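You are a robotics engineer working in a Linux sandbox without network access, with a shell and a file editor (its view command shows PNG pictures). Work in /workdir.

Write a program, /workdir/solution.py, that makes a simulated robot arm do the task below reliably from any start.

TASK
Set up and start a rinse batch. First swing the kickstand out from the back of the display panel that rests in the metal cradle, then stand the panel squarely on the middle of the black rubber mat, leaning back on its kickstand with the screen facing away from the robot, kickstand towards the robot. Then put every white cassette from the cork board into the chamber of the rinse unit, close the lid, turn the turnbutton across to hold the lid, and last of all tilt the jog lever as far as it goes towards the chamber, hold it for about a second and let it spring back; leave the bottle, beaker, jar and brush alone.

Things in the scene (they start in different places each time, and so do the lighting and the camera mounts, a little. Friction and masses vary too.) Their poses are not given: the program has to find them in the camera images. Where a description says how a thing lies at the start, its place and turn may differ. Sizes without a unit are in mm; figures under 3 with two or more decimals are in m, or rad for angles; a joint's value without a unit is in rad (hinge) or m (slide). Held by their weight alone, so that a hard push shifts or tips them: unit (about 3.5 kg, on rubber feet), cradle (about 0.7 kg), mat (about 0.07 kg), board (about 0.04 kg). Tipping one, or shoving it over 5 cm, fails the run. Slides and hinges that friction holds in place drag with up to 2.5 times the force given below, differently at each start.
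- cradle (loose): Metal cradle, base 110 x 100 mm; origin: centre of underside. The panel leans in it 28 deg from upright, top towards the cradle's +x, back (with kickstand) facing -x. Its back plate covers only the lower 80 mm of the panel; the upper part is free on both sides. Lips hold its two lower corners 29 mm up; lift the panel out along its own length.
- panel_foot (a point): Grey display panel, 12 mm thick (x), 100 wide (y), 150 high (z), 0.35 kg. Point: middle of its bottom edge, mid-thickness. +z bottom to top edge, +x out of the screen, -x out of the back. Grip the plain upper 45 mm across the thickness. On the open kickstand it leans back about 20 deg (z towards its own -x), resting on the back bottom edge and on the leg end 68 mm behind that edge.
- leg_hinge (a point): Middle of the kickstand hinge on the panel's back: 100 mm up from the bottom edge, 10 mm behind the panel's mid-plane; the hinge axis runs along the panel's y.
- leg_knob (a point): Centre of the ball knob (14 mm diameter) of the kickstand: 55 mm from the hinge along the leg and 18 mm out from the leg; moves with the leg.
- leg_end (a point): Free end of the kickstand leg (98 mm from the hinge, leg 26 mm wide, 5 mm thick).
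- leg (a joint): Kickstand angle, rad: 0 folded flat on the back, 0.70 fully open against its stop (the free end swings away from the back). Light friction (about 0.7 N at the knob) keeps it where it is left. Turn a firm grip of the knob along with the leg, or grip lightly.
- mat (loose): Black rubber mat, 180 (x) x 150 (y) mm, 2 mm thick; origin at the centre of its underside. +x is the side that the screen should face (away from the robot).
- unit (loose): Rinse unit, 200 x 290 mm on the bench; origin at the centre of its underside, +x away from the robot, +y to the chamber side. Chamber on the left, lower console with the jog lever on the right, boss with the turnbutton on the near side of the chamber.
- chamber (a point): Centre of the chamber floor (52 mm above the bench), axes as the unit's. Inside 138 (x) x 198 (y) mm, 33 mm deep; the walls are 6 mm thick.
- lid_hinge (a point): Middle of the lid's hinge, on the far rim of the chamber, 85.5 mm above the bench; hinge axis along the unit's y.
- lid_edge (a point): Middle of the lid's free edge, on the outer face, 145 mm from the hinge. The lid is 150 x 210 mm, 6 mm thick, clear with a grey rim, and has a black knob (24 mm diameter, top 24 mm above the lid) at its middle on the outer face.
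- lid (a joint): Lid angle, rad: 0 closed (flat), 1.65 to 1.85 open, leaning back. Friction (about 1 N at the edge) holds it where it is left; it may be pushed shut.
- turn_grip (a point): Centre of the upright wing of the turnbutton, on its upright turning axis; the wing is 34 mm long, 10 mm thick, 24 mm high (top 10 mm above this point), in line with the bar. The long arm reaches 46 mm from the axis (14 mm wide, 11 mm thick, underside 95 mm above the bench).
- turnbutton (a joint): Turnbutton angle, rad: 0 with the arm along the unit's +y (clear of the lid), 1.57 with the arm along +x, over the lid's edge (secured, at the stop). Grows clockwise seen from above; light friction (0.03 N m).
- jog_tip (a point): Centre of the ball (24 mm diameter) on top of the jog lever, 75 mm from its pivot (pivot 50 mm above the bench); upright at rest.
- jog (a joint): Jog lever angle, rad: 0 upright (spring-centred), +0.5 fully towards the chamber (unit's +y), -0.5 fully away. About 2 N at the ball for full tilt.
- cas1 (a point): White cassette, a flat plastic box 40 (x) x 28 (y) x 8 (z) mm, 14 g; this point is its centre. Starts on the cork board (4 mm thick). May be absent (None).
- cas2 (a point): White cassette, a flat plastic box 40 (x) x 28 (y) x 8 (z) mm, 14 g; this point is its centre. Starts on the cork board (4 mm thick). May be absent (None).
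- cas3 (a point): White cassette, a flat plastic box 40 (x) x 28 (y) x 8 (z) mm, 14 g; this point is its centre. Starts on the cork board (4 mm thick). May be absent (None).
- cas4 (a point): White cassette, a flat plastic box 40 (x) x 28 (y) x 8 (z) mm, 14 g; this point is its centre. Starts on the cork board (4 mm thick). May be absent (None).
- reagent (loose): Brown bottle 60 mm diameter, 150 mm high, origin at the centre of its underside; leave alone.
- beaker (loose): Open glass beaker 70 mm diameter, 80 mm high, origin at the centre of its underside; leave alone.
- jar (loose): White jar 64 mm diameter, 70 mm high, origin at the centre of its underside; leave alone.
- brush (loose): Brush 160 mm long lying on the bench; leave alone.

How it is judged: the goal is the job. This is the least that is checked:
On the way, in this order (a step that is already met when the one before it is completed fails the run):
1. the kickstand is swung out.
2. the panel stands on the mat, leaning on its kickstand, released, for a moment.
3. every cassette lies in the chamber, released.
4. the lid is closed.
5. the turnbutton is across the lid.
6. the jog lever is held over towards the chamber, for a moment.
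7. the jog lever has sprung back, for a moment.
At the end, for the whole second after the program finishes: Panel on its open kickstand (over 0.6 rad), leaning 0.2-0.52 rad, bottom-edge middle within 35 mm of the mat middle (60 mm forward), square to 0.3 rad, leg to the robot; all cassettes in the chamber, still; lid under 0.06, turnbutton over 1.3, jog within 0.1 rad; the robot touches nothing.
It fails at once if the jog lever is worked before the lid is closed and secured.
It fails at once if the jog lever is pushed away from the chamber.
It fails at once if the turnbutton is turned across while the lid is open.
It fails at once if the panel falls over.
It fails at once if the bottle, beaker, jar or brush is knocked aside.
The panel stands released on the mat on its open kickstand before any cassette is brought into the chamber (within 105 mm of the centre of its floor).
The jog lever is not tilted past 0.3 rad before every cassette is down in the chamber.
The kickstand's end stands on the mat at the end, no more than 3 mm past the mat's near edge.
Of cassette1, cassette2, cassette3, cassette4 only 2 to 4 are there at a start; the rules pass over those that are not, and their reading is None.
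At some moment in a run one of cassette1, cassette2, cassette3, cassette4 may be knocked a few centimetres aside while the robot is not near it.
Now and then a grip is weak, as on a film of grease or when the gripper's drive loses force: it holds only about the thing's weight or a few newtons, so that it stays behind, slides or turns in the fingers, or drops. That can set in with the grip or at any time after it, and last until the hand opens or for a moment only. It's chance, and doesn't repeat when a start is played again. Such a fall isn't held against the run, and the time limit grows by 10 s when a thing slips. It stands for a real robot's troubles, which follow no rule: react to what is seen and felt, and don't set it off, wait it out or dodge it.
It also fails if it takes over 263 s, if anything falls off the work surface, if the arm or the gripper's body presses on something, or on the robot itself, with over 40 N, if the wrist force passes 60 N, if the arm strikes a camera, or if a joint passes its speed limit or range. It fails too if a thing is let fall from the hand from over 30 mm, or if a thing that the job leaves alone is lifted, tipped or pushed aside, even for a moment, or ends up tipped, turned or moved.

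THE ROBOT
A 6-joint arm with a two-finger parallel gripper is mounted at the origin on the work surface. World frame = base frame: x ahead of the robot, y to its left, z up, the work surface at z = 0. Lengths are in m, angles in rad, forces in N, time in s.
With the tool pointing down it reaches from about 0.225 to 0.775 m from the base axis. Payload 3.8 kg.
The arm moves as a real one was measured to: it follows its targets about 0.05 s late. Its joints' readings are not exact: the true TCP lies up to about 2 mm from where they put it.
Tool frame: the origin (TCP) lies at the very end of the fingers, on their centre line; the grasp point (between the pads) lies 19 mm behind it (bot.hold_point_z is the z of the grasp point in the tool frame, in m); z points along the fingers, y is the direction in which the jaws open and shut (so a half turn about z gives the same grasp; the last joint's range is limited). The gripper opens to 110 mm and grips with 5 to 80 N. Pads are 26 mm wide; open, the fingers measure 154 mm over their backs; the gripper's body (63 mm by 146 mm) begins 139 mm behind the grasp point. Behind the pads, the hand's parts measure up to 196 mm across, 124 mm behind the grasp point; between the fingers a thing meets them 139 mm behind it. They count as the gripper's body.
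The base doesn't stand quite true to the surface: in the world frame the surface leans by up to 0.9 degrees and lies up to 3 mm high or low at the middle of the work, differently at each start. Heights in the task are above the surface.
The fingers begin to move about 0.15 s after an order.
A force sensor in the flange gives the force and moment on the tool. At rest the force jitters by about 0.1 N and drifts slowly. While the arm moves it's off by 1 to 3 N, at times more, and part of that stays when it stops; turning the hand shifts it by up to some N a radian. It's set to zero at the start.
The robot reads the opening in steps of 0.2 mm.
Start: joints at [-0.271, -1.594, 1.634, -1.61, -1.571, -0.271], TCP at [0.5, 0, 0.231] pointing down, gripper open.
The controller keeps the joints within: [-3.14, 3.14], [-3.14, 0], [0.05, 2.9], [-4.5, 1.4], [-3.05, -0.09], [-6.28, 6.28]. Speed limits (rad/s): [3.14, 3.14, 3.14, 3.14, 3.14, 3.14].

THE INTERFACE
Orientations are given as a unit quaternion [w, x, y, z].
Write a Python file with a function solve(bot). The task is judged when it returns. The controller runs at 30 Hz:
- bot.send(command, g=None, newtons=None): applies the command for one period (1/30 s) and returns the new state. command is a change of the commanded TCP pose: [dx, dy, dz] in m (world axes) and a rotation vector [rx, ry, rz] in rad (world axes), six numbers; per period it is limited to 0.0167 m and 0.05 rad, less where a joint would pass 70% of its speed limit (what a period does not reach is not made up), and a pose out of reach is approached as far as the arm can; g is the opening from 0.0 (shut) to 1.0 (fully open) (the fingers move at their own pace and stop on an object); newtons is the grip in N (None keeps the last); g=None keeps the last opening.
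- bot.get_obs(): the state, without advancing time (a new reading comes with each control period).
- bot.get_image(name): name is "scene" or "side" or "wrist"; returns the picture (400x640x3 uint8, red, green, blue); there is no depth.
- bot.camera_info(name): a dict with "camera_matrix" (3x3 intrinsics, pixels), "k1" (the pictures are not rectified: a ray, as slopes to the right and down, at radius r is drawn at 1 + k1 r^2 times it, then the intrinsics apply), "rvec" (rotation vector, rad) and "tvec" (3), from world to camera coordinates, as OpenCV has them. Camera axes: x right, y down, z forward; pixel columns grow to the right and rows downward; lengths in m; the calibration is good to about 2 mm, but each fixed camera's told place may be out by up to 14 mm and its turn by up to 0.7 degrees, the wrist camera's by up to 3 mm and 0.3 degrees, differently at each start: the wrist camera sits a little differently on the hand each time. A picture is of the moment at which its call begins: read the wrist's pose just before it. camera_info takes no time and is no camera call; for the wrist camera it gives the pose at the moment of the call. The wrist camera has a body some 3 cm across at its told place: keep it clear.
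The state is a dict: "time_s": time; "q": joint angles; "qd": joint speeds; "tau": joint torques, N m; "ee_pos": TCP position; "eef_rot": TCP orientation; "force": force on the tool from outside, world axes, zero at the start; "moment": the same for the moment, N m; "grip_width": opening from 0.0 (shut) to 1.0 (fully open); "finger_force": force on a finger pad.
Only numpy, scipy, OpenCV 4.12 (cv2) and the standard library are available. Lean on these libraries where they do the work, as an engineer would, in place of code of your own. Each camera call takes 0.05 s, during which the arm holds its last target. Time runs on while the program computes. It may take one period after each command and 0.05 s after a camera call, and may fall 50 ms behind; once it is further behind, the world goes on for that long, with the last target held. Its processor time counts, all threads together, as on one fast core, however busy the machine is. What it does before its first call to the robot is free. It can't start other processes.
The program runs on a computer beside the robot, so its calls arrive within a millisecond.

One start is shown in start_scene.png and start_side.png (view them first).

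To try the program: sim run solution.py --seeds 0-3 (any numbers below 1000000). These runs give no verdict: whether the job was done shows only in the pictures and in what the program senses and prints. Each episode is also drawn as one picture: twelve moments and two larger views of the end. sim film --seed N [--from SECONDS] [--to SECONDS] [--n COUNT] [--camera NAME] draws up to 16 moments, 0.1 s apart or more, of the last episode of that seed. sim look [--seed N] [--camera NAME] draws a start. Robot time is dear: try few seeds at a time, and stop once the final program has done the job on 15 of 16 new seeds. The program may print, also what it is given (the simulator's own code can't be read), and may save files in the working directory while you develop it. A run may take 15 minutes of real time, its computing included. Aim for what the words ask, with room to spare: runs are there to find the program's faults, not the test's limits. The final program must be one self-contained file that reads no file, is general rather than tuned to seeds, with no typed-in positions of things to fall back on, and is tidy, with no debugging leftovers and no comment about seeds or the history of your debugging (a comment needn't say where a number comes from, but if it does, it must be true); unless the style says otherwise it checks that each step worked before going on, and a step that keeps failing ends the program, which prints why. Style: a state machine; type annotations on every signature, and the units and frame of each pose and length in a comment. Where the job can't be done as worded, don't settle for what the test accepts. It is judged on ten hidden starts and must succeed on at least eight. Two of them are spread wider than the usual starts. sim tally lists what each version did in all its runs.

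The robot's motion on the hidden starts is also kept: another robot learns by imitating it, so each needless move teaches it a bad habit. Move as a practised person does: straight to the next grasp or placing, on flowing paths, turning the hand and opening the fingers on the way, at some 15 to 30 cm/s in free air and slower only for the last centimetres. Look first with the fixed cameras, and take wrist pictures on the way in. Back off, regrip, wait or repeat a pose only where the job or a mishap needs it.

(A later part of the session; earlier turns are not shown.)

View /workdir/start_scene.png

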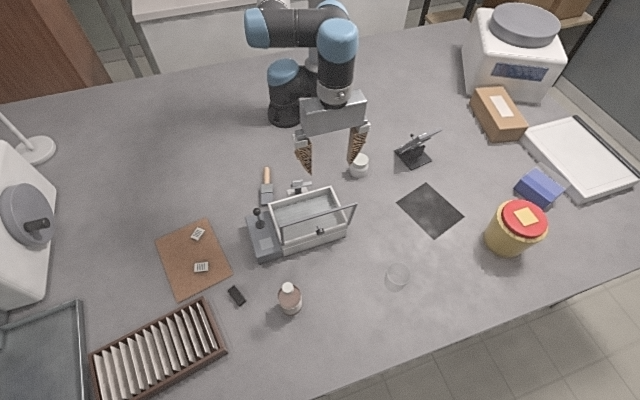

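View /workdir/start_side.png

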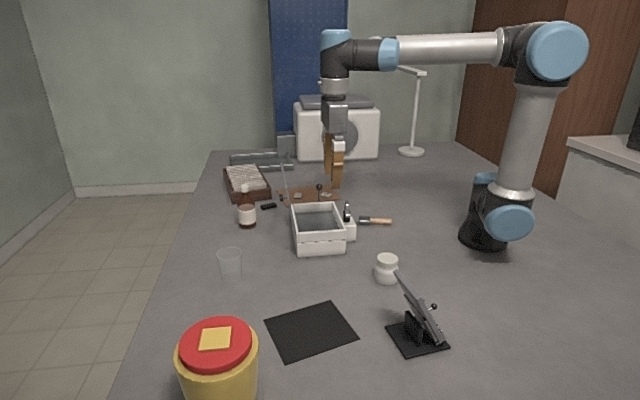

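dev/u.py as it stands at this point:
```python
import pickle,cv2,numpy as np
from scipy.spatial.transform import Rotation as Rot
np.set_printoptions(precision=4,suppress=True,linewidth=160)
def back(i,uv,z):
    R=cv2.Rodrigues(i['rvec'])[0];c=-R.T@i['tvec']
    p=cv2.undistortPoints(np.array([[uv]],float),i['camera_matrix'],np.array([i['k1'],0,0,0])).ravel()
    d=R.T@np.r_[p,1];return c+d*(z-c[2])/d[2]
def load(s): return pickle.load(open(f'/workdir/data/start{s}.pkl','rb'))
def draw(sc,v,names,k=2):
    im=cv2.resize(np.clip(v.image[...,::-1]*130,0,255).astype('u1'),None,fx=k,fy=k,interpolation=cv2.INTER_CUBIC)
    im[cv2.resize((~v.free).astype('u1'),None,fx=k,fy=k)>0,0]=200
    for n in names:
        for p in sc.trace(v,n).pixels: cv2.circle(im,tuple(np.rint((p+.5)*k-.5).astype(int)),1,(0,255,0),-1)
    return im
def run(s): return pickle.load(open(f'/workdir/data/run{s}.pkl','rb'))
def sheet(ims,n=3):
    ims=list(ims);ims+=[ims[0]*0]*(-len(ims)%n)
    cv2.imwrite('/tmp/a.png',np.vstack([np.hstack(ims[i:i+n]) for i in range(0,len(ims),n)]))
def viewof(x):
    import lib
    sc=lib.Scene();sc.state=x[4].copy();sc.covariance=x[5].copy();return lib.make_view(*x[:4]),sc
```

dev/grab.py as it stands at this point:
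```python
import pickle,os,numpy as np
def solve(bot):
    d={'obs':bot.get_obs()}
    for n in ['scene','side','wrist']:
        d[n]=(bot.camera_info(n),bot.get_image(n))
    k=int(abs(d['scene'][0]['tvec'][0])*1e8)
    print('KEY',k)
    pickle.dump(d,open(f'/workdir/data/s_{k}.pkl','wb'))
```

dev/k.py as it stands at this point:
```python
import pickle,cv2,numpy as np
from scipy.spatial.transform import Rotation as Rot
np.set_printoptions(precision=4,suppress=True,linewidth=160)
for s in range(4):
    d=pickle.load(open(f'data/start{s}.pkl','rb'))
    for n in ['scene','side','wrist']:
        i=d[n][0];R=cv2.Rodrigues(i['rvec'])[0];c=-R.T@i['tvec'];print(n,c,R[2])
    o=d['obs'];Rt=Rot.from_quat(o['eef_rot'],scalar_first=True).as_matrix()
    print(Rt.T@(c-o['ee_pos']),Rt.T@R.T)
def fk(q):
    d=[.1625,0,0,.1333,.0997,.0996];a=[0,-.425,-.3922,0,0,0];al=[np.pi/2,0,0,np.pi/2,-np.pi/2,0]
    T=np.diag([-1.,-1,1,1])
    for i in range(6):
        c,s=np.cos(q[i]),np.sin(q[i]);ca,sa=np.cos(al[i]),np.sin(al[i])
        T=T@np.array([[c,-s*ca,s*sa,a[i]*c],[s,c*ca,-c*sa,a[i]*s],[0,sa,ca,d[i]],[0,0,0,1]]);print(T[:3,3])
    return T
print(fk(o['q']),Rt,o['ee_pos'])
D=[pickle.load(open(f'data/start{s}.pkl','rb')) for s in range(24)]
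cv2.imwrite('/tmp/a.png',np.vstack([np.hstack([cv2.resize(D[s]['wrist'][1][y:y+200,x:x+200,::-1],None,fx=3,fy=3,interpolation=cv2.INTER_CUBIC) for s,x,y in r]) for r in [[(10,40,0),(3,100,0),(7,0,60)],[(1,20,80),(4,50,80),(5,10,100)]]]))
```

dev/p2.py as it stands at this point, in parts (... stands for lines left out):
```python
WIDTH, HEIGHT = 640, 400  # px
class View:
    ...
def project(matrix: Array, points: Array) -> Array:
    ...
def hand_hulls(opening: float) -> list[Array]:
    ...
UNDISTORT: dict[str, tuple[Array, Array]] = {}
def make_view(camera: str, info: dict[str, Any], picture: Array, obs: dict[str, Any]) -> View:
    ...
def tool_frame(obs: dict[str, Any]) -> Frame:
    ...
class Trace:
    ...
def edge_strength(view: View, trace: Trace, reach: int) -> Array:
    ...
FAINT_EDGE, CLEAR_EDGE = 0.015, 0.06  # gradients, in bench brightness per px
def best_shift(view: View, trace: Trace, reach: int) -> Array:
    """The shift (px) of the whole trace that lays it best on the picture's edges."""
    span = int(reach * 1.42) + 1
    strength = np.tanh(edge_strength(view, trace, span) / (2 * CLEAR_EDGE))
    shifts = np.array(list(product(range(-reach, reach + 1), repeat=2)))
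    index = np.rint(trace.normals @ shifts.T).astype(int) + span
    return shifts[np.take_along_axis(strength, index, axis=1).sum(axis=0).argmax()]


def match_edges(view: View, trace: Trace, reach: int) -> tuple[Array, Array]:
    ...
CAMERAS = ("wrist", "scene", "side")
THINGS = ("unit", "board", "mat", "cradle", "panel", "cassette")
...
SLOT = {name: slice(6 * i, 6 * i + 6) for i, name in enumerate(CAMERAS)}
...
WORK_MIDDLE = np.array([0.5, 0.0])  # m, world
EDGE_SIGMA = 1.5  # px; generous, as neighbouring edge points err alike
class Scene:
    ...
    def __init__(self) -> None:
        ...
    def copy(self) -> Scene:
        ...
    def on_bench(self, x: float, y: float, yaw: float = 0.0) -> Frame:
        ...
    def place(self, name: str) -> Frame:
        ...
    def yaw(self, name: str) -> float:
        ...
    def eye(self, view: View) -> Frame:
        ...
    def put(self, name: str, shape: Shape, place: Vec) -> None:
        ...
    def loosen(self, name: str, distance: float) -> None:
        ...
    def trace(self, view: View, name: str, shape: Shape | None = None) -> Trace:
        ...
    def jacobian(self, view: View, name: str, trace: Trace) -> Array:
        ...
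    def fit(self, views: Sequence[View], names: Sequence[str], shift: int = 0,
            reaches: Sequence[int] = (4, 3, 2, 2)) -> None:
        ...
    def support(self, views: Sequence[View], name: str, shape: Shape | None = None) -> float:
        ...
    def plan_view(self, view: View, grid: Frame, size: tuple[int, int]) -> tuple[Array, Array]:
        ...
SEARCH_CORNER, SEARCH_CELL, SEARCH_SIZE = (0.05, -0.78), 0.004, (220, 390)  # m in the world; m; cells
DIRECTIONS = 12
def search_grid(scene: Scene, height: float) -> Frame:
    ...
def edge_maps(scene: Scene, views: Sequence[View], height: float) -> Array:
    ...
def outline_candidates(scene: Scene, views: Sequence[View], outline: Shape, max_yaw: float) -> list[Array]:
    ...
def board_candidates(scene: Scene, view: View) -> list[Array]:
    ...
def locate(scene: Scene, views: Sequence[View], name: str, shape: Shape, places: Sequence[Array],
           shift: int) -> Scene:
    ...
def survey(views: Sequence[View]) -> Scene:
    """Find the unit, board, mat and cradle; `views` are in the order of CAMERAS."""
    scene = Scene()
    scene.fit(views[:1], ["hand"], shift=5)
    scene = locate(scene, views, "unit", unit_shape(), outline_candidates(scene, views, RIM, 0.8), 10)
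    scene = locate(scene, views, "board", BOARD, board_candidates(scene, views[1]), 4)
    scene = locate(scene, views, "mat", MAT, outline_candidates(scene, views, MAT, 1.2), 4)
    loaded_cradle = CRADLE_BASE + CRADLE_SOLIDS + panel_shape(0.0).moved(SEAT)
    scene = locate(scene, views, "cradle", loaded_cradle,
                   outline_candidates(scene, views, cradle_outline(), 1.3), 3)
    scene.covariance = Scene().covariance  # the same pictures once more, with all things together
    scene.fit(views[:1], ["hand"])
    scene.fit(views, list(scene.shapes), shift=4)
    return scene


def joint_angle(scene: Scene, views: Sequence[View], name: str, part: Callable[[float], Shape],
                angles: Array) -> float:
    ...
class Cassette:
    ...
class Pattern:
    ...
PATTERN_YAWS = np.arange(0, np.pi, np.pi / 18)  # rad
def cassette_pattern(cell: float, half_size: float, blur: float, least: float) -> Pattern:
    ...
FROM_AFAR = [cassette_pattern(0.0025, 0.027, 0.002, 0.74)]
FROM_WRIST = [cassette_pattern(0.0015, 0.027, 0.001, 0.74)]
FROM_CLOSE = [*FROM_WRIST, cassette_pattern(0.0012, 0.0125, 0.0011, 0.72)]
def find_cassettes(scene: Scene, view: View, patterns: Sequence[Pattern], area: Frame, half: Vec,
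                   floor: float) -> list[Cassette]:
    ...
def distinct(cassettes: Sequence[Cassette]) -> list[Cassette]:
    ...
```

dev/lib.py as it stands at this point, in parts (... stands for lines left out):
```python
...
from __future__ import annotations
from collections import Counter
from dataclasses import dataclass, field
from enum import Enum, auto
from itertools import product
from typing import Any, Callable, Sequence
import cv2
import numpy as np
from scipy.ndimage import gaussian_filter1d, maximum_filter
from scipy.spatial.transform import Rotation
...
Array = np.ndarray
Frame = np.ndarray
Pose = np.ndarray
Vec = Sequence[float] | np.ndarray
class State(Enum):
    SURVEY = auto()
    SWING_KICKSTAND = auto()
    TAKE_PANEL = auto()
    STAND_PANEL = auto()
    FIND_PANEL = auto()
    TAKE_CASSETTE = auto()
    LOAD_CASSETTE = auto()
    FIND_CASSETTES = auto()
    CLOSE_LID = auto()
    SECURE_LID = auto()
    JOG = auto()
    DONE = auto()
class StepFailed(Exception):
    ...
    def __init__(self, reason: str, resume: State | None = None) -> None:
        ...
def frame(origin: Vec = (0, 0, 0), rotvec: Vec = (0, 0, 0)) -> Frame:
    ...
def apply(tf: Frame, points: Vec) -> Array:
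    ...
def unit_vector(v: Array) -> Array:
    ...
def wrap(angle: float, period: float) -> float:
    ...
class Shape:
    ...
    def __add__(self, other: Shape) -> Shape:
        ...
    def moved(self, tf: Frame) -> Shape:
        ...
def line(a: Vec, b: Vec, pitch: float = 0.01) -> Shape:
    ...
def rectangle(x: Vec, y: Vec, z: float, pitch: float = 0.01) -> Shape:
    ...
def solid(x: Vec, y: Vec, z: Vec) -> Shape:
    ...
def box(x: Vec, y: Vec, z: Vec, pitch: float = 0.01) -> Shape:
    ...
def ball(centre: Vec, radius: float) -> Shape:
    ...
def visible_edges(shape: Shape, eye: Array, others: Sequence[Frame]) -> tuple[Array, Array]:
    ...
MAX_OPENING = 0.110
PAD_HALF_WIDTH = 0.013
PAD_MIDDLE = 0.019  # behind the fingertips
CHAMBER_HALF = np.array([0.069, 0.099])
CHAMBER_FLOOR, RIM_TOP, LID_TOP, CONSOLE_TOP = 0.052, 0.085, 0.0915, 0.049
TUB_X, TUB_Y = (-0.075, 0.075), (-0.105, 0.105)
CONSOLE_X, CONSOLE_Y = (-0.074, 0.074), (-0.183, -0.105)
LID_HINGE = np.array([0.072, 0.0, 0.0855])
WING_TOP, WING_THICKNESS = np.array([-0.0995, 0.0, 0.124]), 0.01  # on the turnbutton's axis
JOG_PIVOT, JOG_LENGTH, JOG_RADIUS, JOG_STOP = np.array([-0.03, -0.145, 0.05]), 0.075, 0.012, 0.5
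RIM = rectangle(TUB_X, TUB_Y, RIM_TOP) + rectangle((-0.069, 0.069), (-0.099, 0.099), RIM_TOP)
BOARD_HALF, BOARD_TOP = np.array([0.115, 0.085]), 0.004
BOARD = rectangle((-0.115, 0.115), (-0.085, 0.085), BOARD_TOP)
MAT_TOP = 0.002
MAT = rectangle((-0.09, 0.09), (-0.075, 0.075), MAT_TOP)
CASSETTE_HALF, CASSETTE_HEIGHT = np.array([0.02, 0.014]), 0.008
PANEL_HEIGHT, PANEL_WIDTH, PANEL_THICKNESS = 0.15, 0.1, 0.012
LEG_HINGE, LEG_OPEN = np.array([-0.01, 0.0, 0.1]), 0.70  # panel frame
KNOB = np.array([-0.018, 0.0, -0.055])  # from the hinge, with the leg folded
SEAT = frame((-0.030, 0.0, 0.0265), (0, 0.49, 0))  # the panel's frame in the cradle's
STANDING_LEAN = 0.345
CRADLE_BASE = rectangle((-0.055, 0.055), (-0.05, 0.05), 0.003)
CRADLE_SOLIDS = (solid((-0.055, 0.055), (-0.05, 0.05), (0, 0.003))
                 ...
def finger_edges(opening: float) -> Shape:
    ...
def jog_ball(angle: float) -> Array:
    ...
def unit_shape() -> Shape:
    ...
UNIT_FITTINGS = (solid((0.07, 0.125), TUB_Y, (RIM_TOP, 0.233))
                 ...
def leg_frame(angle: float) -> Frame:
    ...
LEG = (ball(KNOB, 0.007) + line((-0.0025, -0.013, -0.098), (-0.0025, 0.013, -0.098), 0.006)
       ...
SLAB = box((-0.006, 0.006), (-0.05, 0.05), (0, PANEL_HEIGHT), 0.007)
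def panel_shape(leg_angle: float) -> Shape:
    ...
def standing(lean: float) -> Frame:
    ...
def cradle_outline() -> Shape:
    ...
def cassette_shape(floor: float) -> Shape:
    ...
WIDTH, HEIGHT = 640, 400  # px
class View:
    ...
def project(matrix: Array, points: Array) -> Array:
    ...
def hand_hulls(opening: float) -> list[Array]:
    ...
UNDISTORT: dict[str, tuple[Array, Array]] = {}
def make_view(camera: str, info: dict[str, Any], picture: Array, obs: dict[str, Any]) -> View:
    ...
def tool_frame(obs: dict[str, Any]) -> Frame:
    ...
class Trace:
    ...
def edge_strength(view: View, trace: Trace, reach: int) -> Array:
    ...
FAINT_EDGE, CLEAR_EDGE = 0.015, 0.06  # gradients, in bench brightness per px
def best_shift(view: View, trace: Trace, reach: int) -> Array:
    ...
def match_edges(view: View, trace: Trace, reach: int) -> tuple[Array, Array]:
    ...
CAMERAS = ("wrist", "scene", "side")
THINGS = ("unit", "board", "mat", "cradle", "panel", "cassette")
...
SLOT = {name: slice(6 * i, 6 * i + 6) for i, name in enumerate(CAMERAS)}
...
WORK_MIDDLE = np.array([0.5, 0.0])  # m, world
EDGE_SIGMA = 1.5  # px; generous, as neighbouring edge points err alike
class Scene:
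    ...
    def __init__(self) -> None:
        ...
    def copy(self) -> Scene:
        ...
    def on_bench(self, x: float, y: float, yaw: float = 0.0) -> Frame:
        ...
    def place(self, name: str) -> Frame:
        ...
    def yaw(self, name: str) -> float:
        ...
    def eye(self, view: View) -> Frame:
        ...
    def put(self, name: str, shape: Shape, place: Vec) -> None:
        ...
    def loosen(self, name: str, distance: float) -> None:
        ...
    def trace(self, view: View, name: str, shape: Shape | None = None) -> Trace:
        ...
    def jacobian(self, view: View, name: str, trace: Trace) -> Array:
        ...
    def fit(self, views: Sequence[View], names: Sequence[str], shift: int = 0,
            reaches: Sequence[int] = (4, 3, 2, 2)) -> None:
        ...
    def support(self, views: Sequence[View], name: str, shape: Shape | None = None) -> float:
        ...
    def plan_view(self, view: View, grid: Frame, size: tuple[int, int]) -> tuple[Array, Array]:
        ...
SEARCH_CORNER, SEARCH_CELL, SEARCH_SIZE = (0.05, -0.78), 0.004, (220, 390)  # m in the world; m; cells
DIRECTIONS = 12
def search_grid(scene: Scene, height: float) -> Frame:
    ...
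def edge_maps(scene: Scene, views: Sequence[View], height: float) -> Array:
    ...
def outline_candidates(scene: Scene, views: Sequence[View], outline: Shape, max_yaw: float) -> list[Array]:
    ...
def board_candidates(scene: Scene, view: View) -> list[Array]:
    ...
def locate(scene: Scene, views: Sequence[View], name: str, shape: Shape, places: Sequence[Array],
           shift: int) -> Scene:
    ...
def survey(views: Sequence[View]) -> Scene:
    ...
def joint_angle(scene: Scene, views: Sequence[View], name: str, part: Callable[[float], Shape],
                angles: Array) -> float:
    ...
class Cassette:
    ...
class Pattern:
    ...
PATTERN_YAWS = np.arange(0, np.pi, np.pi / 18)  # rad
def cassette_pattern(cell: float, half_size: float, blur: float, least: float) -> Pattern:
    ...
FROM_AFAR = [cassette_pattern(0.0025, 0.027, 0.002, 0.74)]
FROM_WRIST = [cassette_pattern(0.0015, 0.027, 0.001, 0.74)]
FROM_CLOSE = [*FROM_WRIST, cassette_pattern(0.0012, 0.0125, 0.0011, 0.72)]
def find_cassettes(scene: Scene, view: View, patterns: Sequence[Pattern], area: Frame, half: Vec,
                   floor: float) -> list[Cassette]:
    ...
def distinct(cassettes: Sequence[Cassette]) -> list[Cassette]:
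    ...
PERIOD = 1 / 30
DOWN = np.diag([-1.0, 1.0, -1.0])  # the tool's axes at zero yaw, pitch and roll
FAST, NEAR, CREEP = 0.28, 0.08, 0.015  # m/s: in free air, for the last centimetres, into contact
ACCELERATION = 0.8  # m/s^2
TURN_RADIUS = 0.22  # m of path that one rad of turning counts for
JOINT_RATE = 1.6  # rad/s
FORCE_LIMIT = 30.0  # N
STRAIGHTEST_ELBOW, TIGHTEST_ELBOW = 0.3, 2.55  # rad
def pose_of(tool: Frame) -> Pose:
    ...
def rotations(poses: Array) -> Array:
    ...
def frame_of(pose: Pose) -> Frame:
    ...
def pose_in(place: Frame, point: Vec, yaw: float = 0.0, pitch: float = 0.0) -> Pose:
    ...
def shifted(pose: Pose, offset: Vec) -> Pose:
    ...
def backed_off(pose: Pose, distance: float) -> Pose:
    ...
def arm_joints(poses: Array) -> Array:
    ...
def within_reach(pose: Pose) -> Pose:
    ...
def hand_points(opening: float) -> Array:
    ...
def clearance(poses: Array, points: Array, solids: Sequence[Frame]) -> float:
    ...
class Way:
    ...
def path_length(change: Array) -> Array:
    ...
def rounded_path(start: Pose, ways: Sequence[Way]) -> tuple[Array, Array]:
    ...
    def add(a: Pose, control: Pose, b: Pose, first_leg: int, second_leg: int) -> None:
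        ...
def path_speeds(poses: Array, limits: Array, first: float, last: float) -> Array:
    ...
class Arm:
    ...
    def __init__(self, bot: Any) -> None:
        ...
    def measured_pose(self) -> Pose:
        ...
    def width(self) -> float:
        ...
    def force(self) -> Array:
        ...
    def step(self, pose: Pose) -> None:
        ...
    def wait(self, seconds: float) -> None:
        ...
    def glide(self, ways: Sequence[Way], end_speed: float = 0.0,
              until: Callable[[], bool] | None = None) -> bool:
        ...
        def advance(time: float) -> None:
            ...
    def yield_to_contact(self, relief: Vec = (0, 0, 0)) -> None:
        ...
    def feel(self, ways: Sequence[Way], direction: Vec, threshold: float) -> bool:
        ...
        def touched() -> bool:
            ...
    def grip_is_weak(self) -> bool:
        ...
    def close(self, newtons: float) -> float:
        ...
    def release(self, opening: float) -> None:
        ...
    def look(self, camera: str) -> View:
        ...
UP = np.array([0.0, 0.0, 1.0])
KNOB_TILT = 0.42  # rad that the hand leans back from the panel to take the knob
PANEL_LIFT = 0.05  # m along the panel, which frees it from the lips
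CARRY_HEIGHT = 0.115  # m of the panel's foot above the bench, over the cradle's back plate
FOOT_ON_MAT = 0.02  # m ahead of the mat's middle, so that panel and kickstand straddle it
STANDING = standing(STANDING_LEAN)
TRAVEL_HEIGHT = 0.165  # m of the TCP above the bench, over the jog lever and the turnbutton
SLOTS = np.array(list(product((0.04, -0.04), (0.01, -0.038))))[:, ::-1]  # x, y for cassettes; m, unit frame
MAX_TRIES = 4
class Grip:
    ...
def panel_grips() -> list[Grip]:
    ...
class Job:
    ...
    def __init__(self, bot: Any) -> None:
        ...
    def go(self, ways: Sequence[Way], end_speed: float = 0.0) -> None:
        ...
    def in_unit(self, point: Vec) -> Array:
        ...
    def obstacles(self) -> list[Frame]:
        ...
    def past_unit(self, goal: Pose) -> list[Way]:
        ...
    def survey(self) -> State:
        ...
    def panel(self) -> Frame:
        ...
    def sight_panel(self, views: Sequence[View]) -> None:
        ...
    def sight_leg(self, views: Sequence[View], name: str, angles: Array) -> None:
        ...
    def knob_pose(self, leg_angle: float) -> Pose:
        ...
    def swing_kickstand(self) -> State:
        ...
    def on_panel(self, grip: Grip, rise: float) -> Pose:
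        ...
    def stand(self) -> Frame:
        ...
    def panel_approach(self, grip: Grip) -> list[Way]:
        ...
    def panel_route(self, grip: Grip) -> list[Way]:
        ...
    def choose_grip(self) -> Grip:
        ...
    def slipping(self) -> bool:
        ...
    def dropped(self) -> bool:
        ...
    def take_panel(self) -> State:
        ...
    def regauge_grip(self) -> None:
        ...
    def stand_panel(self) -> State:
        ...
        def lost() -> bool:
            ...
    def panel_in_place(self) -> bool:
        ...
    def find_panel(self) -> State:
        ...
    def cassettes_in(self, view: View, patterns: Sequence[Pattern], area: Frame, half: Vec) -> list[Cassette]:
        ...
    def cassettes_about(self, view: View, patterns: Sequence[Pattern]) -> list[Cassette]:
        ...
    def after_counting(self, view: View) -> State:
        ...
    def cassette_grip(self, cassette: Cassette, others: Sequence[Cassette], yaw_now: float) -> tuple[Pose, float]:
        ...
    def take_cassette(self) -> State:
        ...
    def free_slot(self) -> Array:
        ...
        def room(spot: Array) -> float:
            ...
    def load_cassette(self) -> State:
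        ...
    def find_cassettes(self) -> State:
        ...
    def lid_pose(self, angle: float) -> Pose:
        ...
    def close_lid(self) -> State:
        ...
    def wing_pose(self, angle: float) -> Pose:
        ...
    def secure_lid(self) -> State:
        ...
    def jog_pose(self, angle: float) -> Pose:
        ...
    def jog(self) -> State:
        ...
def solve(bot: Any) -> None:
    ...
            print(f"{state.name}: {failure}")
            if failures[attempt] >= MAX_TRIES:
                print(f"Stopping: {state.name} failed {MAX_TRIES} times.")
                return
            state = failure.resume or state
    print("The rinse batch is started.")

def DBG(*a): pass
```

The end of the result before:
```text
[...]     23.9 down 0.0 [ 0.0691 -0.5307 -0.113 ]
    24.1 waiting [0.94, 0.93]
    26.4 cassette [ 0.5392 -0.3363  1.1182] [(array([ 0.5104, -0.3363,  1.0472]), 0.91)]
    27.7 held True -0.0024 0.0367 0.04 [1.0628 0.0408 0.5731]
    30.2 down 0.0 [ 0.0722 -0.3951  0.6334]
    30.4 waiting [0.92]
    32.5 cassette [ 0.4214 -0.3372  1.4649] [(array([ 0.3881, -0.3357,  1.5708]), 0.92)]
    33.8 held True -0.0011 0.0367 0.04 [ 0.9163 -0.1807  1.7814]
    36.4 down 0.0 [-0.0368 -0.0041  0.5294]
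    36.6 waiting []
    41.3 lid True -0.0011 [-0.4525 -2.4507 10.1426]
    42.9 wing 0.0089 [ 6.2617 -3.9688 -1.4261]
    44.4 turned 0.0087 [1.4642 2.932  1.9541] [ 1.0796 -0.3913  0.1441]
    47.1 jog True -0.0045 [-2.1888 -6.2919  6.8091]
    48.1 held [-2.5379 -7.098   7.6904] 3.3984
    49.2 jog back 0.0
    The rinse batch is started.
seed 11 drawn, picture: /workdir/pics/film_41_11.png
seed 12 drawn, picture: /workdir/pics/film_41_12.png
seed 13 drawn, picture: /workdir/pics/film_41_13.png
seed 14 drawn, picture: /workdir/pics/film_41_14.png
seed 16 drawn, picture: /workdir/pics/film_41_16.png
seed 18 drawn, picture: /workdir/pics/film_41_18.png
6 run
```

```bash
cd /workdir/dev; cat > t8.py <<'E'
from u import *
import lib
from lib import *
d=load(18);V=[make_view(n,*d[n],d['obs']) for n in CAMERAS];sc=survey(V);print(sc.state[:21])
sheet([draw(sc,V[1],sc.shapes,3)[300:900,500:1500],draw(sc,V[2],sc.shapes,3)[500:1100,500:1500]],2)
for s in range(24):
    d=load(s);V=[make_view(n,*d[n],d['obs']) for n in CAMERAS];sc=survey(V);print(s,[np.round([sc.support([v],n) for n in sc.shapes],2) for v in V],np.round(np.abs(sc.state[6:18]).reshape(4,3).max(1),3))
E
python3 t8.py
```

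View /tmp/a.png

```text
[-0.0011 -0.0017  0.0008 -0.001   0.0028 -0.0015 -0.0091  0.0162  0.0059  0.0058 -0.0026 -0.0349 -0.0075 -0.0071  0.0072  0.006   0.0061  0.0032  0.0005
  0.0244  0.003 ]
0 [array([0.67, 0.53, 0.79, 0.58]), array([0.69, 0.49, 0.9 , 0.62]), array([0.76, 0.62, 0.86, 0.67])] [0.006 0.011 0.005 0.007]
1 [array([0.74, 0.88, 0.83, 0.51]), array([0.65, 0.88, 0.91, 0.58]), array([0.73, 0.77, 0.91, 0.59])] [0.008 0.005 0.004 0.003]
2 [array([0.7 , 0.83, 0.82, 0.61]), array([0.72, 0.8 , 0.89, 0.69]), array([0.8 , 0.58, 0.92, 0.65])] [0.01  0.008 0.011 0.011]
3 [array([0.7 , 0.48, 0.89, 0.47]), array([0.7 , 0.56, 0.91, 0.67]), array([0.76, 0.63, 0.87, 0.69])] [0.012 0.01  0.015 0.008]
4 [array([0.66, 0.69, 0.88, 0.54]), array([0.61, 0.61, 0.92, 0.68]), array([0.63, 0.58, 0.91, 0.59])] [0.005 0.009 0.009 0.009]
5 [array([0.75, 0.83, 0.88, 0.5 ]), array([0.74, 0.9 , 0.92, 0.66]), array([0.76, 0.78, 0.9 , 0.64])] [0.004 0.01  0.006 0.005]
6 [array([0.58, 0.43, 0.83, 0.59]), array([0.59, 0.64, 0.9 , 0.79]), array([0.66, 0.59, 0.85, 0.64])] [0.008 0.01  0.011 0.007]
7 [array([0.65, 0.65, 0.83, 0.58]), array([0.64, 0.64, 0.89, 0.68]), array([0.71, 0.57, 0.93, 0.59])] [0.009 0.006 0.009 0.008]
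8 [array([0.72, 0.66, 0.86, 0.49]), array([0.67, 0.51, 0.92, 0.72]), array([0.64, 0.57, 0.92, 0.71])] [0.009 0.006 0.011 0.003]
9 [array([0.71, 0.86, 0.91, 0.65]), array([0.72, 0.88, 0.91, 0.57]), array([0.68, 0.84, 0.88, 0.62])] [0.009 0.006 0.012 0.012]
10 [array([0.68, 0.75, 0.88, 0.53]), array([0.7 , 0.76, 0.92, 0.61]), array([0.71, 0.61, 0.92, 0.59])] [0.005 0.01  0.014 0.01 ]
11 [array([0.6 , 0.58, 0.81, 0.53]), array([0.65, 0.92, 0.88, 0.74]), array([0.69, 0.58, 0.89, 0.56])] [0.006 0.013 0.01  0.009]
12 [array([0.63, 0.69, 0.82, 0.6 ]), array([0.68, 0.77, 0.89, 0.64]), array([0.67, 0.64, 0.92, 0.72])] [0.008 0.007 0.01  0.011]
13 [array([0.63, 0.54, 0.87, 0.63]), array([0.65, 0.42, 0.92, 0.68]), array([0.79, 0.62, 0.86, 0.68])] [0.008 0.003 0.009 0.013]
14 [array([0.68, 0.75, 0.86, 0.63]), array([0.66, 0.71, 0.84, 0.54]), array([0.69, 0.7 , 0.9 , 0.65])] [0.007 0.013 0.011 0.01 ]
15 [array([0.61, 0.75, 0.88, 0.54]), array([0.68, 0.73, 0.88, 0.59]), array([0.75, 0.43, 0.91, 0.6 ])] [0.008 0.009 0.008 0.007]
16 [array([0.69, 0.61, 0.91, 0.6 ]), array([0.71, 0.53, 0.91, 0.6 ]), array([0.66, 0.5 , 0.92, 0.67])] [0.016 0.004 0.01  0.011]
17 [array([0.74, 0.77, 0.87, 0.54]), array([0.71, 0.76, 0.86, 0.68]), array([0.78, 0.71, 0.88, 0.64])] [0.007 0.009 0.009 0.006]
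18 [array([0.7 , 0.4 , 0.85, 0.57]), array([0.45, 0.71, 0.12, 0.55]), array([0.71, 0.43, 0.87, 0.67])] [0.016 0.035 0.008 0.006]
19 [array([0.7 , 0.56, 0.86, 0.55]), array([0.67, 0.65, 0.83, 0.74]), array([0.71, 0.52, 0.92, 0.64])] [0.006 0.008 0.002 0.011]
20 [array([0.64, 0.57, 0.72, 0.49]), array([0.7 , 0.62, 0.85, 0.59]), array([0.62, 0.52, 0.84, 0.6 ])] [0.004 0.007 0.005 0.007]
21 [array([0.72, 0.62, 0.89, 0.6 ]), array([0.72, 0.61, 0.9 , 0.74]), array([0.77, 0.65, 0.82, 0.73])] [0.007 0.006 0.007 0.005]
22 [array([0.63, 0.88, 0.82, 0.55]), array([0.63, 0.88, 0.89, 0.72]), array([0.68, 0.63, 0.84, 0.59])] [0.014 0.006 0.004 0.008]
23 [array([0.59, 0.76, 0.8 , 0.55]), array([0.68, 0.72, 0.86, 0.63]), array([0.7 , 0.6 , 0.92, 0.66])] [0.009 0.006 0.008 0.012]
```

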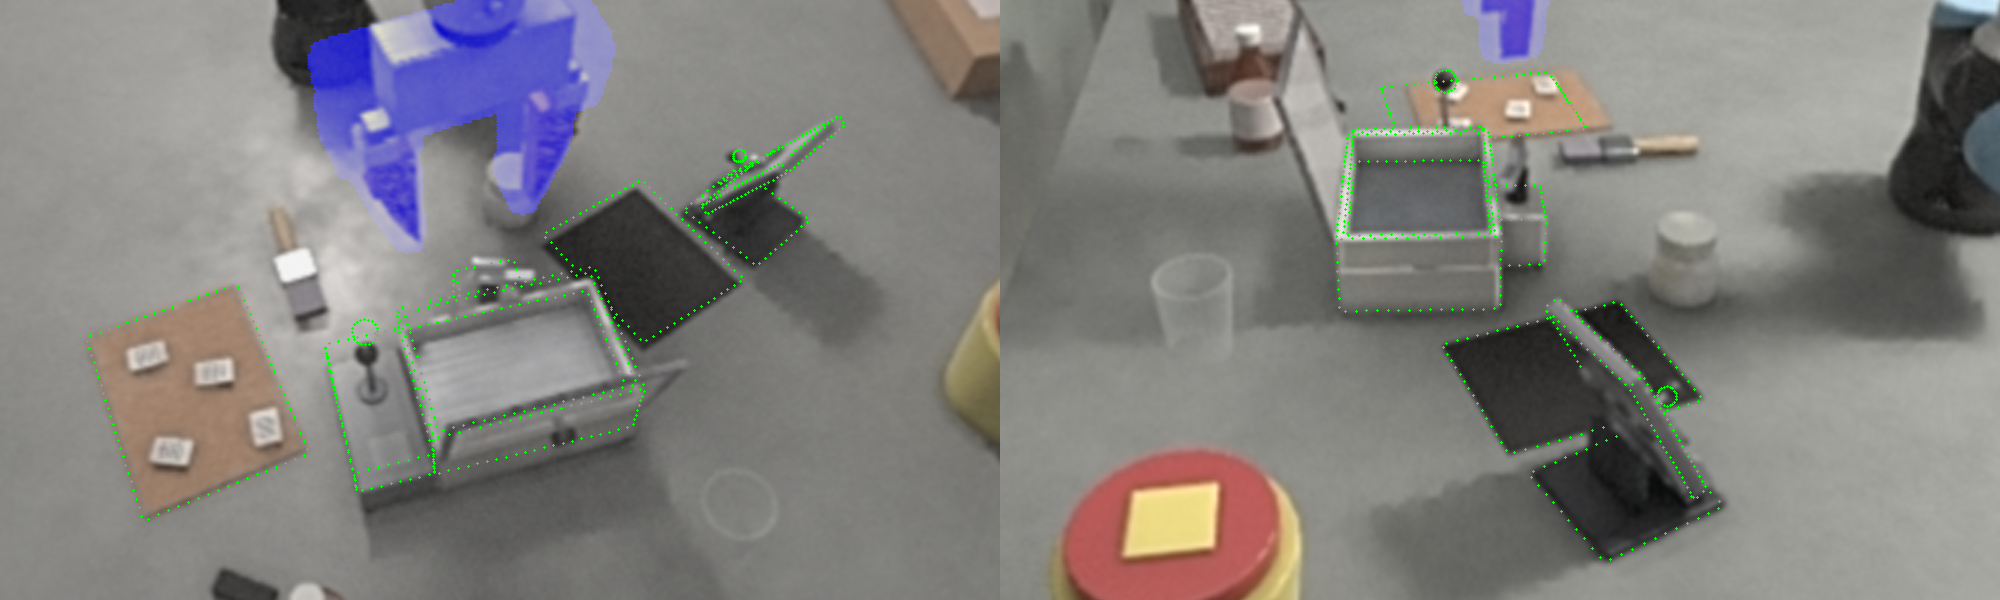

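```bash
cd /workdir; sim run dev/grab.py --seeds 24-55 > /tmp/o.txt; python3 - <<'E'
import re,os
t=open('/tmp/o.txt').read()
for s,k in re.findall(r'seed (\d+):.*?KEY (\d+)',t,re.S): os.rename(f'data/s_{k}.pkl',f'data/start{s}.pkl')
s=open('dev/p2.py').read()
s=s.replace('''    shifts = np.array(list(product(range(-reach''','''    strength -= 0.8 * gaussian_filter1d(strength, 2.0, axis=1)  # crisp edges count, clutter does not
    shifts = np.array(list(product(range(-reach''')
a=s.index('    scene = locate(scene, views, "unit"');b=s.index("    loaded_cradle")
s=s[:a]+'''    # The unit's many parallel edges are easily mistaken for each other from afar, so the fixed
    # cameras are lined up on the plain outlines of the board and the mat first.
    scene = locate(scene, views[:1], "unit", unit_shape(), outline_candidates(scene, views, RIM, 0.8), 14)
    scene = locate(scene, views[:2], "board", BOARD, board_candidates(scene, views[1]), 16)
    scene = locate(scene, views, "mat", MAT, outline_candidates(scene, views, MAT, 1.2), 12)
    scene.fit(views[1:], ["unit"], shift=5)
'''+s[b:]
open('dev/p2.py','w').write(s)
E
cd dev; cat p1.py p1b.py p2.py p3.py p4.py > lib.py;echo "def DBG(*a): pass" >> lib.py
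cat > t9.py <<'E'
from u import *
import lib,time
from lib import *
from multiprocessing import Pool
def one(s):
    d=load(s);V=[make_view(n,*d[n],d['obs']) for n in CAMERAS];t=time.process_time()
    sc=survey(V);t=time.process_time()-t;S=np.array([[sc.support([v],n) for n in sc.shapes] for v in V])
    out=f"{s} {t:.2f} {np.round(sc.state[21:33],2)} min {np.round(S.min(1),2)} cam {np.round(np.abs(sc.state[6:18]).reshape(4,3).max(1),3)}"
    rng=np.random.default_rng(s);eyes=[sc.eye(v) for v in V];bad=[]
    for k in range(5):
        for v,e in zip(V[1:],eyes[1:]): v.told=e@frame(unit_vector(rng.normal(size=3))*.016,unit_vector(rng.normal(size=3))*.014)
        try:
            c=survey(V);e=np.abs(c.state-sc.state)[21:33].reshape(4,3);e[:,2]=np.abs(wrap(e[:,2],np.pi))
            S2=np.array([[c.support([v],n) for n in c.shapes] for v in V])
            if e[:,:2].max()>.006 or e[:,2].max()>.06 or (S-S2).max()>.3: bad.append((np.round(e.max(1),3),np.round((S-S2).max(1),2)))
        except StepFailed as x: bad.append(str(x))
    return out+' '+str(bad)
with Pool(4) as p: print('\n'.join(p.map(one,range(56))))
E
OMP_NUM_THREADS=1 python3 t9.py
```

```text
0 0.63 [ 0.56  0.03 -0.12  0.41 -0.31  0.18  0.52  0.5  -0.05  0.52  0.35  0.39] min [0.53 0.49 0.6 ] cam [0.01  0.01  0.004 0.007] [(array([0.002, 0.001, 1.045, 0.006]), array([0.81, 0.16, 0.42]))]
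1 0.62 [ 0.53 -0.    0.1   0.47 -0.31  0.06  0.49  0.46  0.16  0.52  0.25  0.5 ] min [0.5  0.59 0.58] cam [0.008 0.005 0.006 0.004] [(array([0.001, 0.026, 0.002, 0.006]), array([0.42, 0.36, 0.15])), (array([0.003, 0.027, 0.002, 0.003]), array([0.42, 0.33, 0.17]))]
2 0.60 [ 0.61 -0.07 -0.1   0.43 -0.38 -0.5   0.34  0.26  0.01  0.56  0.17 -0.43] min [0.61 0.69 0.57] cam [0.011 0.008 0.011 0.011] []
3 0.58 [ 0.55 -0.08  0.02  0.44 -0.4  -0.5   0.51  0.29  0.16  0.69  0.13  0.01] min [0.42 0.48 0.58] cam [0.008 0.006 0.014 0.008] []
4 0.68 [ 0.61 -0.   -0.1   0.53 -0.3  -0.21  0.49  0.39  0.14  0.51  0.21  0.39] min [0.54 0.61 0.55] cam [0.005 0.009 0.009 0.011] []
5 0.59 [ 0.6  -0.03 -0.05  0.47 -0.44  0.15  0.67  0.21  0.04  0.48  0.29 -0.27] min [0.45 0.62 0.65] cam [0.003 0.01  0.008 0.008] []
6 0.57 [ 0.58  0.05 -0.04  0.41 -0.31  0.23  0.65  0.27  0.29  0.46  0.3  -0.03] min [0.58 0.59 0.65] cam [0.01  0.009 0.012 0.006] [(array([0.002, 0.015, 0.005, 0.007]), array([0.39, 0.27, 0.07]))]
7 0.58 [ 0.59  0.04 -0.06  0.5  -0.3  -0.35  0.32  0.3   0.06  0.56  0.28  0.7 ] min [0.43 0.61 0.59] cam [0.013 0.003 0.01  0.007] [(array([0.001, 0.007, 0.001, 0.002]), array([0.01, 0.14, 0.08])), (array([0.002, 0.038, 0.005, 0.005]), array([0.02, 0.51, 0.22])), (array([0.005, 0.006, 0.003, 0.002]), array([0.04, 0.38, 0.11]))]
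8 0.61 [ 0.52 -0.09  0.07  0.44 -0.42 -0.12  0.59  0.27  0.05  0.39  0.31  0.44] min [0.49 0.59 0.59] cam [0.01  0.004 0.011 0.002] []
9 0.57 [ 0.62 -0.02  0.06  0.53 -0.39  0.04  0.62  0.28 -0.03  0.4   0.27 -0.04] min [0.65 0.57 0.62] cam [0.009 0.006 0.013 0.014] []
10 0.59 [ 0.55 -0.01 -0.09  0.46 -0.36  0.01  0.45  0.3   0.08  0.66  0.21  0.23] min [0.56 0.61 0.59] cam [0.004 0.011 0.014 0.01 ] []
11 0.61 [ 0.59 -0.05 -0.11  0.39 -0.35  0.28  0.5   0.17  0.15  0.38  0.38 -0.24] min [0.51 0.65 0.57] cam [0.009 0.013 0.011 0.01 ] [(array([0.011, 0.006, 0.002, 0.002]), array([0.18, 0.19, 0.04])), (array([0.455, 0.001, 0.001, 0.004]), array([0.25, 0.22, 0.21]))]
12 0.59 [ 0.6  -0.06 -0.08  0.43 -0.37  0.12  0.35  0.28  0.16  0.56  0.34  0.46] min [0.6  0.63 0.6 ] cam [0.007 0.007 0.01  0.011] []
13 0.59 [ 0.55 -0.13 -0.06  0.41 -0.44 -0.5   0.47  0.48  0.27  0.68  0.17 -0.31] min [0.34 0.53 0.49] cam [0.007 0.004 0.008 0.013] [(array([0.38 , 0.023, 0.002, 0.002]), array([0.35, 0.18, 0.25])), (array([0.007, 0.023, 0.002, 0.005]), array([0.18, 0.03, 0.06])), (array([0.015, 0.016, 0.006, 0.005]), array([0.19, 0.14, 0.04]))]
14 0.57 [ 0.57  0.02  0.08  0.49 -0.32  0.16  0.61  0.3  -0.03  0.53  0.47  0.09] min [0.63 0.54 0.63] cam [0.007 0.013 0.008 0.009] []
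15 0.69 [ 0.58 -0.07 -0.11  0.4  -0.4  -0.36  0.51  0.23  0.28  0.42  0.47  0.21] min [0.55 0.6  0.41] cam [0.009 0.011 0.006 0.007] []
16 0.61 [ 0.56 -0.13 -0.04  0.49 -0.44  0.14  0.49  0.32  0.23  0.67  0.14 -0.13] min [0.59 0.57 0.51] cam [0.02  0.006 0.011 0.009] []
17 0.78 [ 0.58  0.02 -0.03  0.44 -0.37 -0.16  0.65  0.27  0.19  0.42  0.3  -0.08] min [0.54 0.65 0.62] cam [0.007 0.009 0.01  0.007] []
18 0.57 [ 0.59  0.01 -0.1   0.45 -0.3   0.07  0.48  0.22  0.24  0.47  0.37  0.38] min [0.56 0.57 0.61] cam [0.01  0.003 0.008 0.009] []
19 0.61 [ 0.54  0.01 -0.11  0.57 -0.32  0.17  0.51  0.22  0.12  0.46  0.48  0.06] min [0.56 0.57 0.53] cam [0.007 0.007 0.002 0.012] [(array([0.006, 0.032, 0.007, 0.003]), array([0.29, 0.52, 0.19]))]
20 0.57 [ 0.58  0.03  0.    0.5  -0.3   0.16  0.65  0.27  0.05  0.47  0.32  0.11] min [0.49 0.57 0.53] cam [0.004 0.006 0.006 0.012] []
21 0.59 [ 0.57 -0.09 -0.1   0.44 -0.44 -0.44  0.63  0.18  0.22  0.4   0.41  0.31] min [0.6  0.62 0.62] cam [0.006 0.005 0.008 0.006] []
22 0.61 [ 0.53  0.08  0.02  0.51 -0.28  0.37  0.64  0.29 -0.03  0.42  0.37  0.05] min [0.51 0.6  0.53] cam [0.014 0.007 0.004 0.01 ] []
23 0.65 [ 0.6   0.05 -0.1   0.44 -0.23 -0.19  0.37  0.41  0.09  0.51  0.28  0.19] min [0.55 0.62 0.56] cam [0.01  0.006 0.008 0.012] [(array([0.558, 0.002, 0.004, 0.002]), array([0.27, 0.22, 0.22]))]
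24 0.75 [ 0.52  0.07 -0.    0.53 -0.29  0.53  0.36  0.37  0.11  0.55  0.31 -0.11] min [0.51 0.61 0.63] cam [0.013 0.007 0.004 0.005] [(array([0.012, 0.006, 0.006, 0.006]), array([0.26, 0.08, 0.15])), (array([0.014, 0.024, 0.035, 0.035]), array([0.49, 0.31, 0.31]))]
25 0.60 [ 0.55 -0.07 -0.03  0.41 -0.36 -0.55  0.75 -0.49  0.18  0.51  0.3   0.62] min [0.37 0.64 0.48] cam [0.006 0.005 0.009 0.017] [(array([0.001, 0.005, 0.899, 0.01 ]), array([-0.  ,  0.  ,  0.02])), (array([0.001, 0.002, 0.024, 0.001]), array([ 0.02,  0.01, -0.  ])), (array([0.001, 0.003, 0.899, 0.008]), array([0.01, 0.  , 0.02]))]
26 0.59 [ 0.58 -0.11  0.05  0.45 -0.43 -0.48  0.6   0.11  0.08  0.45  0.4  -0.02] min [0.54 0.68 0.58] cam [0.013 0.006 0.005 0.007] [(array([0.017, 0.011, 0.005, 0.004]), array([0.41, 0.18, 0.31]))]
27 1.00 [ 0.59  0.01 -0.04  0.47 -0.4   0.32  0.49  0.47  0.02  0.63  0.22 -0.28] min [0.6  0.66 0.7 ] cam [0.009 0.005 0.011 0.003] [(array([0.   , 0.04 , 0.001, 0.   ]), array([0.47, 0.45, 0.34]))]
28 1.02 [ 0.53 -0.02 -0.11  0.51 -0.37  0.16  0.51  0.4   0.27  0.65  0.21  0.58] min [0.58 0.29 0.37] cam [0.024 0.07  0.01  0.007] [(array([0.08 , 0.055, 0.002, 0.008]), array([0.5 , 0.12, 0.14])), (array([0.003, 0.056, 0.002, 0.001]), array([0.52, 0.1 , 0.13])), (array([0.003, 0.057, 0.002, 0.003]), array([0.46, 0.13, 0.06])), (array([0.009, 0.013, 0.004, 0.013]), array([ 0.34, -0.17,  0.  ])), (array([0.   , 0.062, 0.003, 0.007]), array([0.47, 0.11, 0.08]))]
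29 0.65 [ 0.52 -0.06 -0.06  0.41 -0.4  -0.42  0.4   0.43  0.19  0.46  0.17  0.34] min [0.59 0.62 0.59] cam [0.004 0.008 0.011 0.009] []
30 0.64 [ 0.59 -0.05  0.    0.42 -0.33 -0.22  0.55  0.15  0.21  0.51  0.3  -0.1 ] min [0.46 0.65 0.56] cam [0.012 0.006 0.008 0.01 ] []
31 0.63 [ 0.59 -0.03 -0.01  0.43 -0.37  0.32  0.34  0.39  0.34  0.54  0.28  0.55] min [0.43 0.64 0.61] cam [0.004 0.007 0.011 0.006] [(array([0.007, 0.004, 0.004, 0.002]), array([0.28, 0.07, 0.03])), (array([0.001, 0.023, 0.002, 0.002]), array([0.37, 0.26, 0.28]))]
32 0.65 [ 0.56  0.01 -0.05  0.47 -0.39  0.25  0.62  0.25  0.16  0.51  0.45  0.58] min [0.48 0.5  0.58] cam [0.005 0.008 0.004 0.006] [(array([0.514, 0.009, 0.001, 0.005]), array([0.53, 0.23, 0.31]))]
33 0.58 [ 0.55 -0.15 -0.07  0.36 -0.42 -0.33  0.53  0.36 -0.03  0.55  0.21  0.46] min [0.59 0.61 0.58] cam [0.003 0.006 0.009 0.004] []
34 0.65 [ 0.53  0.03  0.04  0.46 -0.44  0.09  0.64  0.26  0.22  0.46  0.29  0.13] min [0.52 0.62 0.57] cam [0.004 0.006 0.011 0.008] []
35 0.63 [ 0.56  0.02  0.1   0.49 -0.33 -0.1   0.57  0.28  0.01  0.4   0.3   0.12] min [0.55 0.58 0.64] cam [0.009 0.003 0.015 0.006] []
36 0.59 [ 0.58 -0.09 -0.03  0.41 -0.42  0.11  0.34  0.26  0.11  0.58  0.14  0.14] min [0.55 0.66 0.61] cam [0.007 0.006 0.005 0.013] [(array([0.002, 0.05 , 0.002, 0.001]), array([0.42, 0.44, 0.31]))]
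37 0.59 [ 0.52 -0.08  0.05  0.45 -0.41  0.01  0.37  0.29  0.23  0.6   0.16 -0.44] min [0.53 0.72 0.55] cam [0.01  0.011 0.014 0.009] []
38 0.60 [ 0.53 -0.03  0.03  0.41 -0.35  0.09  0.69  0.2  -0.03  0.54  0.32  0.18] min [0.6  0.61 0.59] cam [0.007 0.005 0.008 0.003] [(array([0.006, 0.022, 0.015, 0.024]), array([0.43, 0.3 , 0.28])), (array([0.004, 0.007, 0.677, 0.006]), array([0.53, 0.17, 0.31]))]
39 0.67 [ 0.58 -0.06 -0.05  0.41 -0.41  0.04  0.64  0.27  0.21  0.39  0.45  0.4 ] min [0.47 0.62 0.65] cam [0.012 0.002 0.006 0.009] [(array([0.005, 0.029, 0.003, 0.008]), array([0.21, 0.37, 0.32])), (array([0.006, 0.004, 0.004, 0.005]), array([-0.01,  0.02, -0.  ])), (array([0.005, 0.04 , 0.003, 0.047]), array([0.22, 0.49, 0.41]))]
40 0.61 [ 0.54  0.04 -0.11  0.51 -0.3   0.16  0.55  0.22 -0.01  0.49  0.43  0.43] min [0.53 0.5  0.48] cam [0.014 0.005 0.016 0.005] []
41 0.61 [ 0.6  -0.09  0.08  0.38 -0.36 -0.12  0.47  0.15  0.29  0.54  0.41  0.32] min [0.53 0.37 0.52] cam [0.008 0.01  0.008 0.012] [(array([0.431, 0.019, 0.001, 0.03 ]), array([0.11, 0.23, 0.22])), (array([0.445, 0.018, 0.003, 0.011]), array([0.34, 0.15, 0.14]))]
42 0.61 [ 0.57 -0.1   0.04  0.46 -0.41 -0.06  0.49  0.32  0.32  0.58  0.18 -0.14] min [0.47 0.49 0.62] cam [0.009 0.006 0.011 0.007] [(array([0.012, 0.006, 0.002, 0.001]), array([0.11, 0.02, 0.09])), (array([0.384, 0.005, 0.002, 0.005]), array([0.24, 0.29, 0.34]))]
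43 0.59 [ 0.6   0.07  0.07  0.46 -0.24 -0.22  0.48  0.46  0.3   0.57  0.29 -0.11] min [0.5  0.6  0.57] cam [0.002 0.01  0.009 0.006] []
44 0.61 [ 0.62 -0.05  0.11  0.51 -0.4   0.23  0.38  0.35  0.11  0.68  0.18 -0.23] min [0.57 0.55 0.61] cam [0.01  0.003 0.01  0.008] [(array([0.   , 0.003, 0.869, 0.013]), array([0.87, 0.2 , 0.35]))]
45 0.60 [ 0.59 -0.03  0.07  0.5  -0.34 -0.32  0.48  0.17  0.28  0.4   0.41  0.12] min [0.54 0.64 0.55] cam [0.005 0.01  0.012 0.009] []
46 0.62 [ 0.52 -0.07  0.03  0.43 -0.38  0.06  0.43  0.33  0.15  0.55  0.19  0.49] min [0.56 0.61 0.66] cam [0.013 0.011 0.009 0.005] []
47 0.60 [ 0.55  0.01 -0.1   0.46 -0.34  0.05  0.38  0.25  0.26  0.56  0.31  0.12] min [0.58 0.67 0.62] cam [0.004 0.009 0.017 0.008] []
48 0.62 [ 0.62 -0.07  0.04  0.49 -0.38 -0.21  0.55  0.33 -0.02  0.34  0.39  0.48] min [0.52 0.54 0.48] cam [0.007 0.012 0.009 0.005] []
49 0.72 [ 0.55  0.09  0.03  0.58 -0.3   0.47  0.49  0.46  0.2   0.5   0.3   0.52] min [0.49 0.63 0.62] cam [0.009 0.006 0.009 0.009] [(array([0.009, 0.026, 0.002, 0.003]), array([0.17, 0.21, 0.19]))]
50 0.68 [ 0.61 -0.03  0.11  0.42 -0.29 -0.37  0.5   0.36  0.1   0.56  0.22  0.21] min [0.55 0.67 0.57] cam [0.011 0.006 0.006 0.014] [(array([0.01 , 0.008, 0.003, 0.002]), array([0.27, 0.07, 0.03]))]
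51 0.62 [ 0.57 -0.11 -0.07  0.47 -0.39 -0.19  0.59  0.14  0.27  0.45  0.32  0.09] min [0.46 0.62 0.75] cam [0.006 0.006 0.004 0.008] [(array([0.005, 0.045, 0.003, 0.001]), array([0.56, 0.54, 0.29])), (array([0.022, 0.017, 0.004, 0.006]), array([0.46, 0.32, 0.5 ]))]
52 0.62 [ 0.55 -0.02 -0.12  0.41 -0.39  0.19  0.4   0.44  0.13  0.59  0.23 -0.4 ] min [0.41 0.55 0.65] cam [0.013 0.005 0.009 0.003] [(array([0.476, 0.003, 0.002, 0.011]), array([0.38, 0.11, 0.24])), 'the unit was not found in the pictures']
53 0.67 [ 0.55 -0.01  0.1   0.5  -0.43 -0.39  0.65  0.2   0.07  0.38  0.32 -0.06] min [0.44 0.66 0.6 ] cam [0.009 0.008 0.005 0.005] [(array([0.011, 0.005, 0.008, 0.007]), array([0.29, 0.35, 0.11]))]
54 0.84 [ 0.77 -0.51  0.22  0.47 -0.43  0.07  0.66  0.27  0.23  0.49  0.26  0.02] min [0.22 0.47 0.49] cam [0.007 0.009 0.016 0.009] [(array([0.54 , 0.002, 0.002, 0.002]), array([0.05, 0.01, 0.02])), (array([0.54 , 0.002, 0.002, 0.003]), array([0.02, 0.01, 0.02])), (array([0.54 , 0.004, 0.001, 0.002]), array([0.16, 0.03, 0.05])), (array([0.54 , 0.002, 0.001, 0.003]), array([0.08, 0.03, 0.02]))]
55 0.61 [ 0.55  0.04 -0.07  0.51 -0.46  0.17  0.64  0.24  0.19  0.39  0.35  0.45] min [0.48 0.62 0.67] cam [0.007 0.01  0.009 0.008] []
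```

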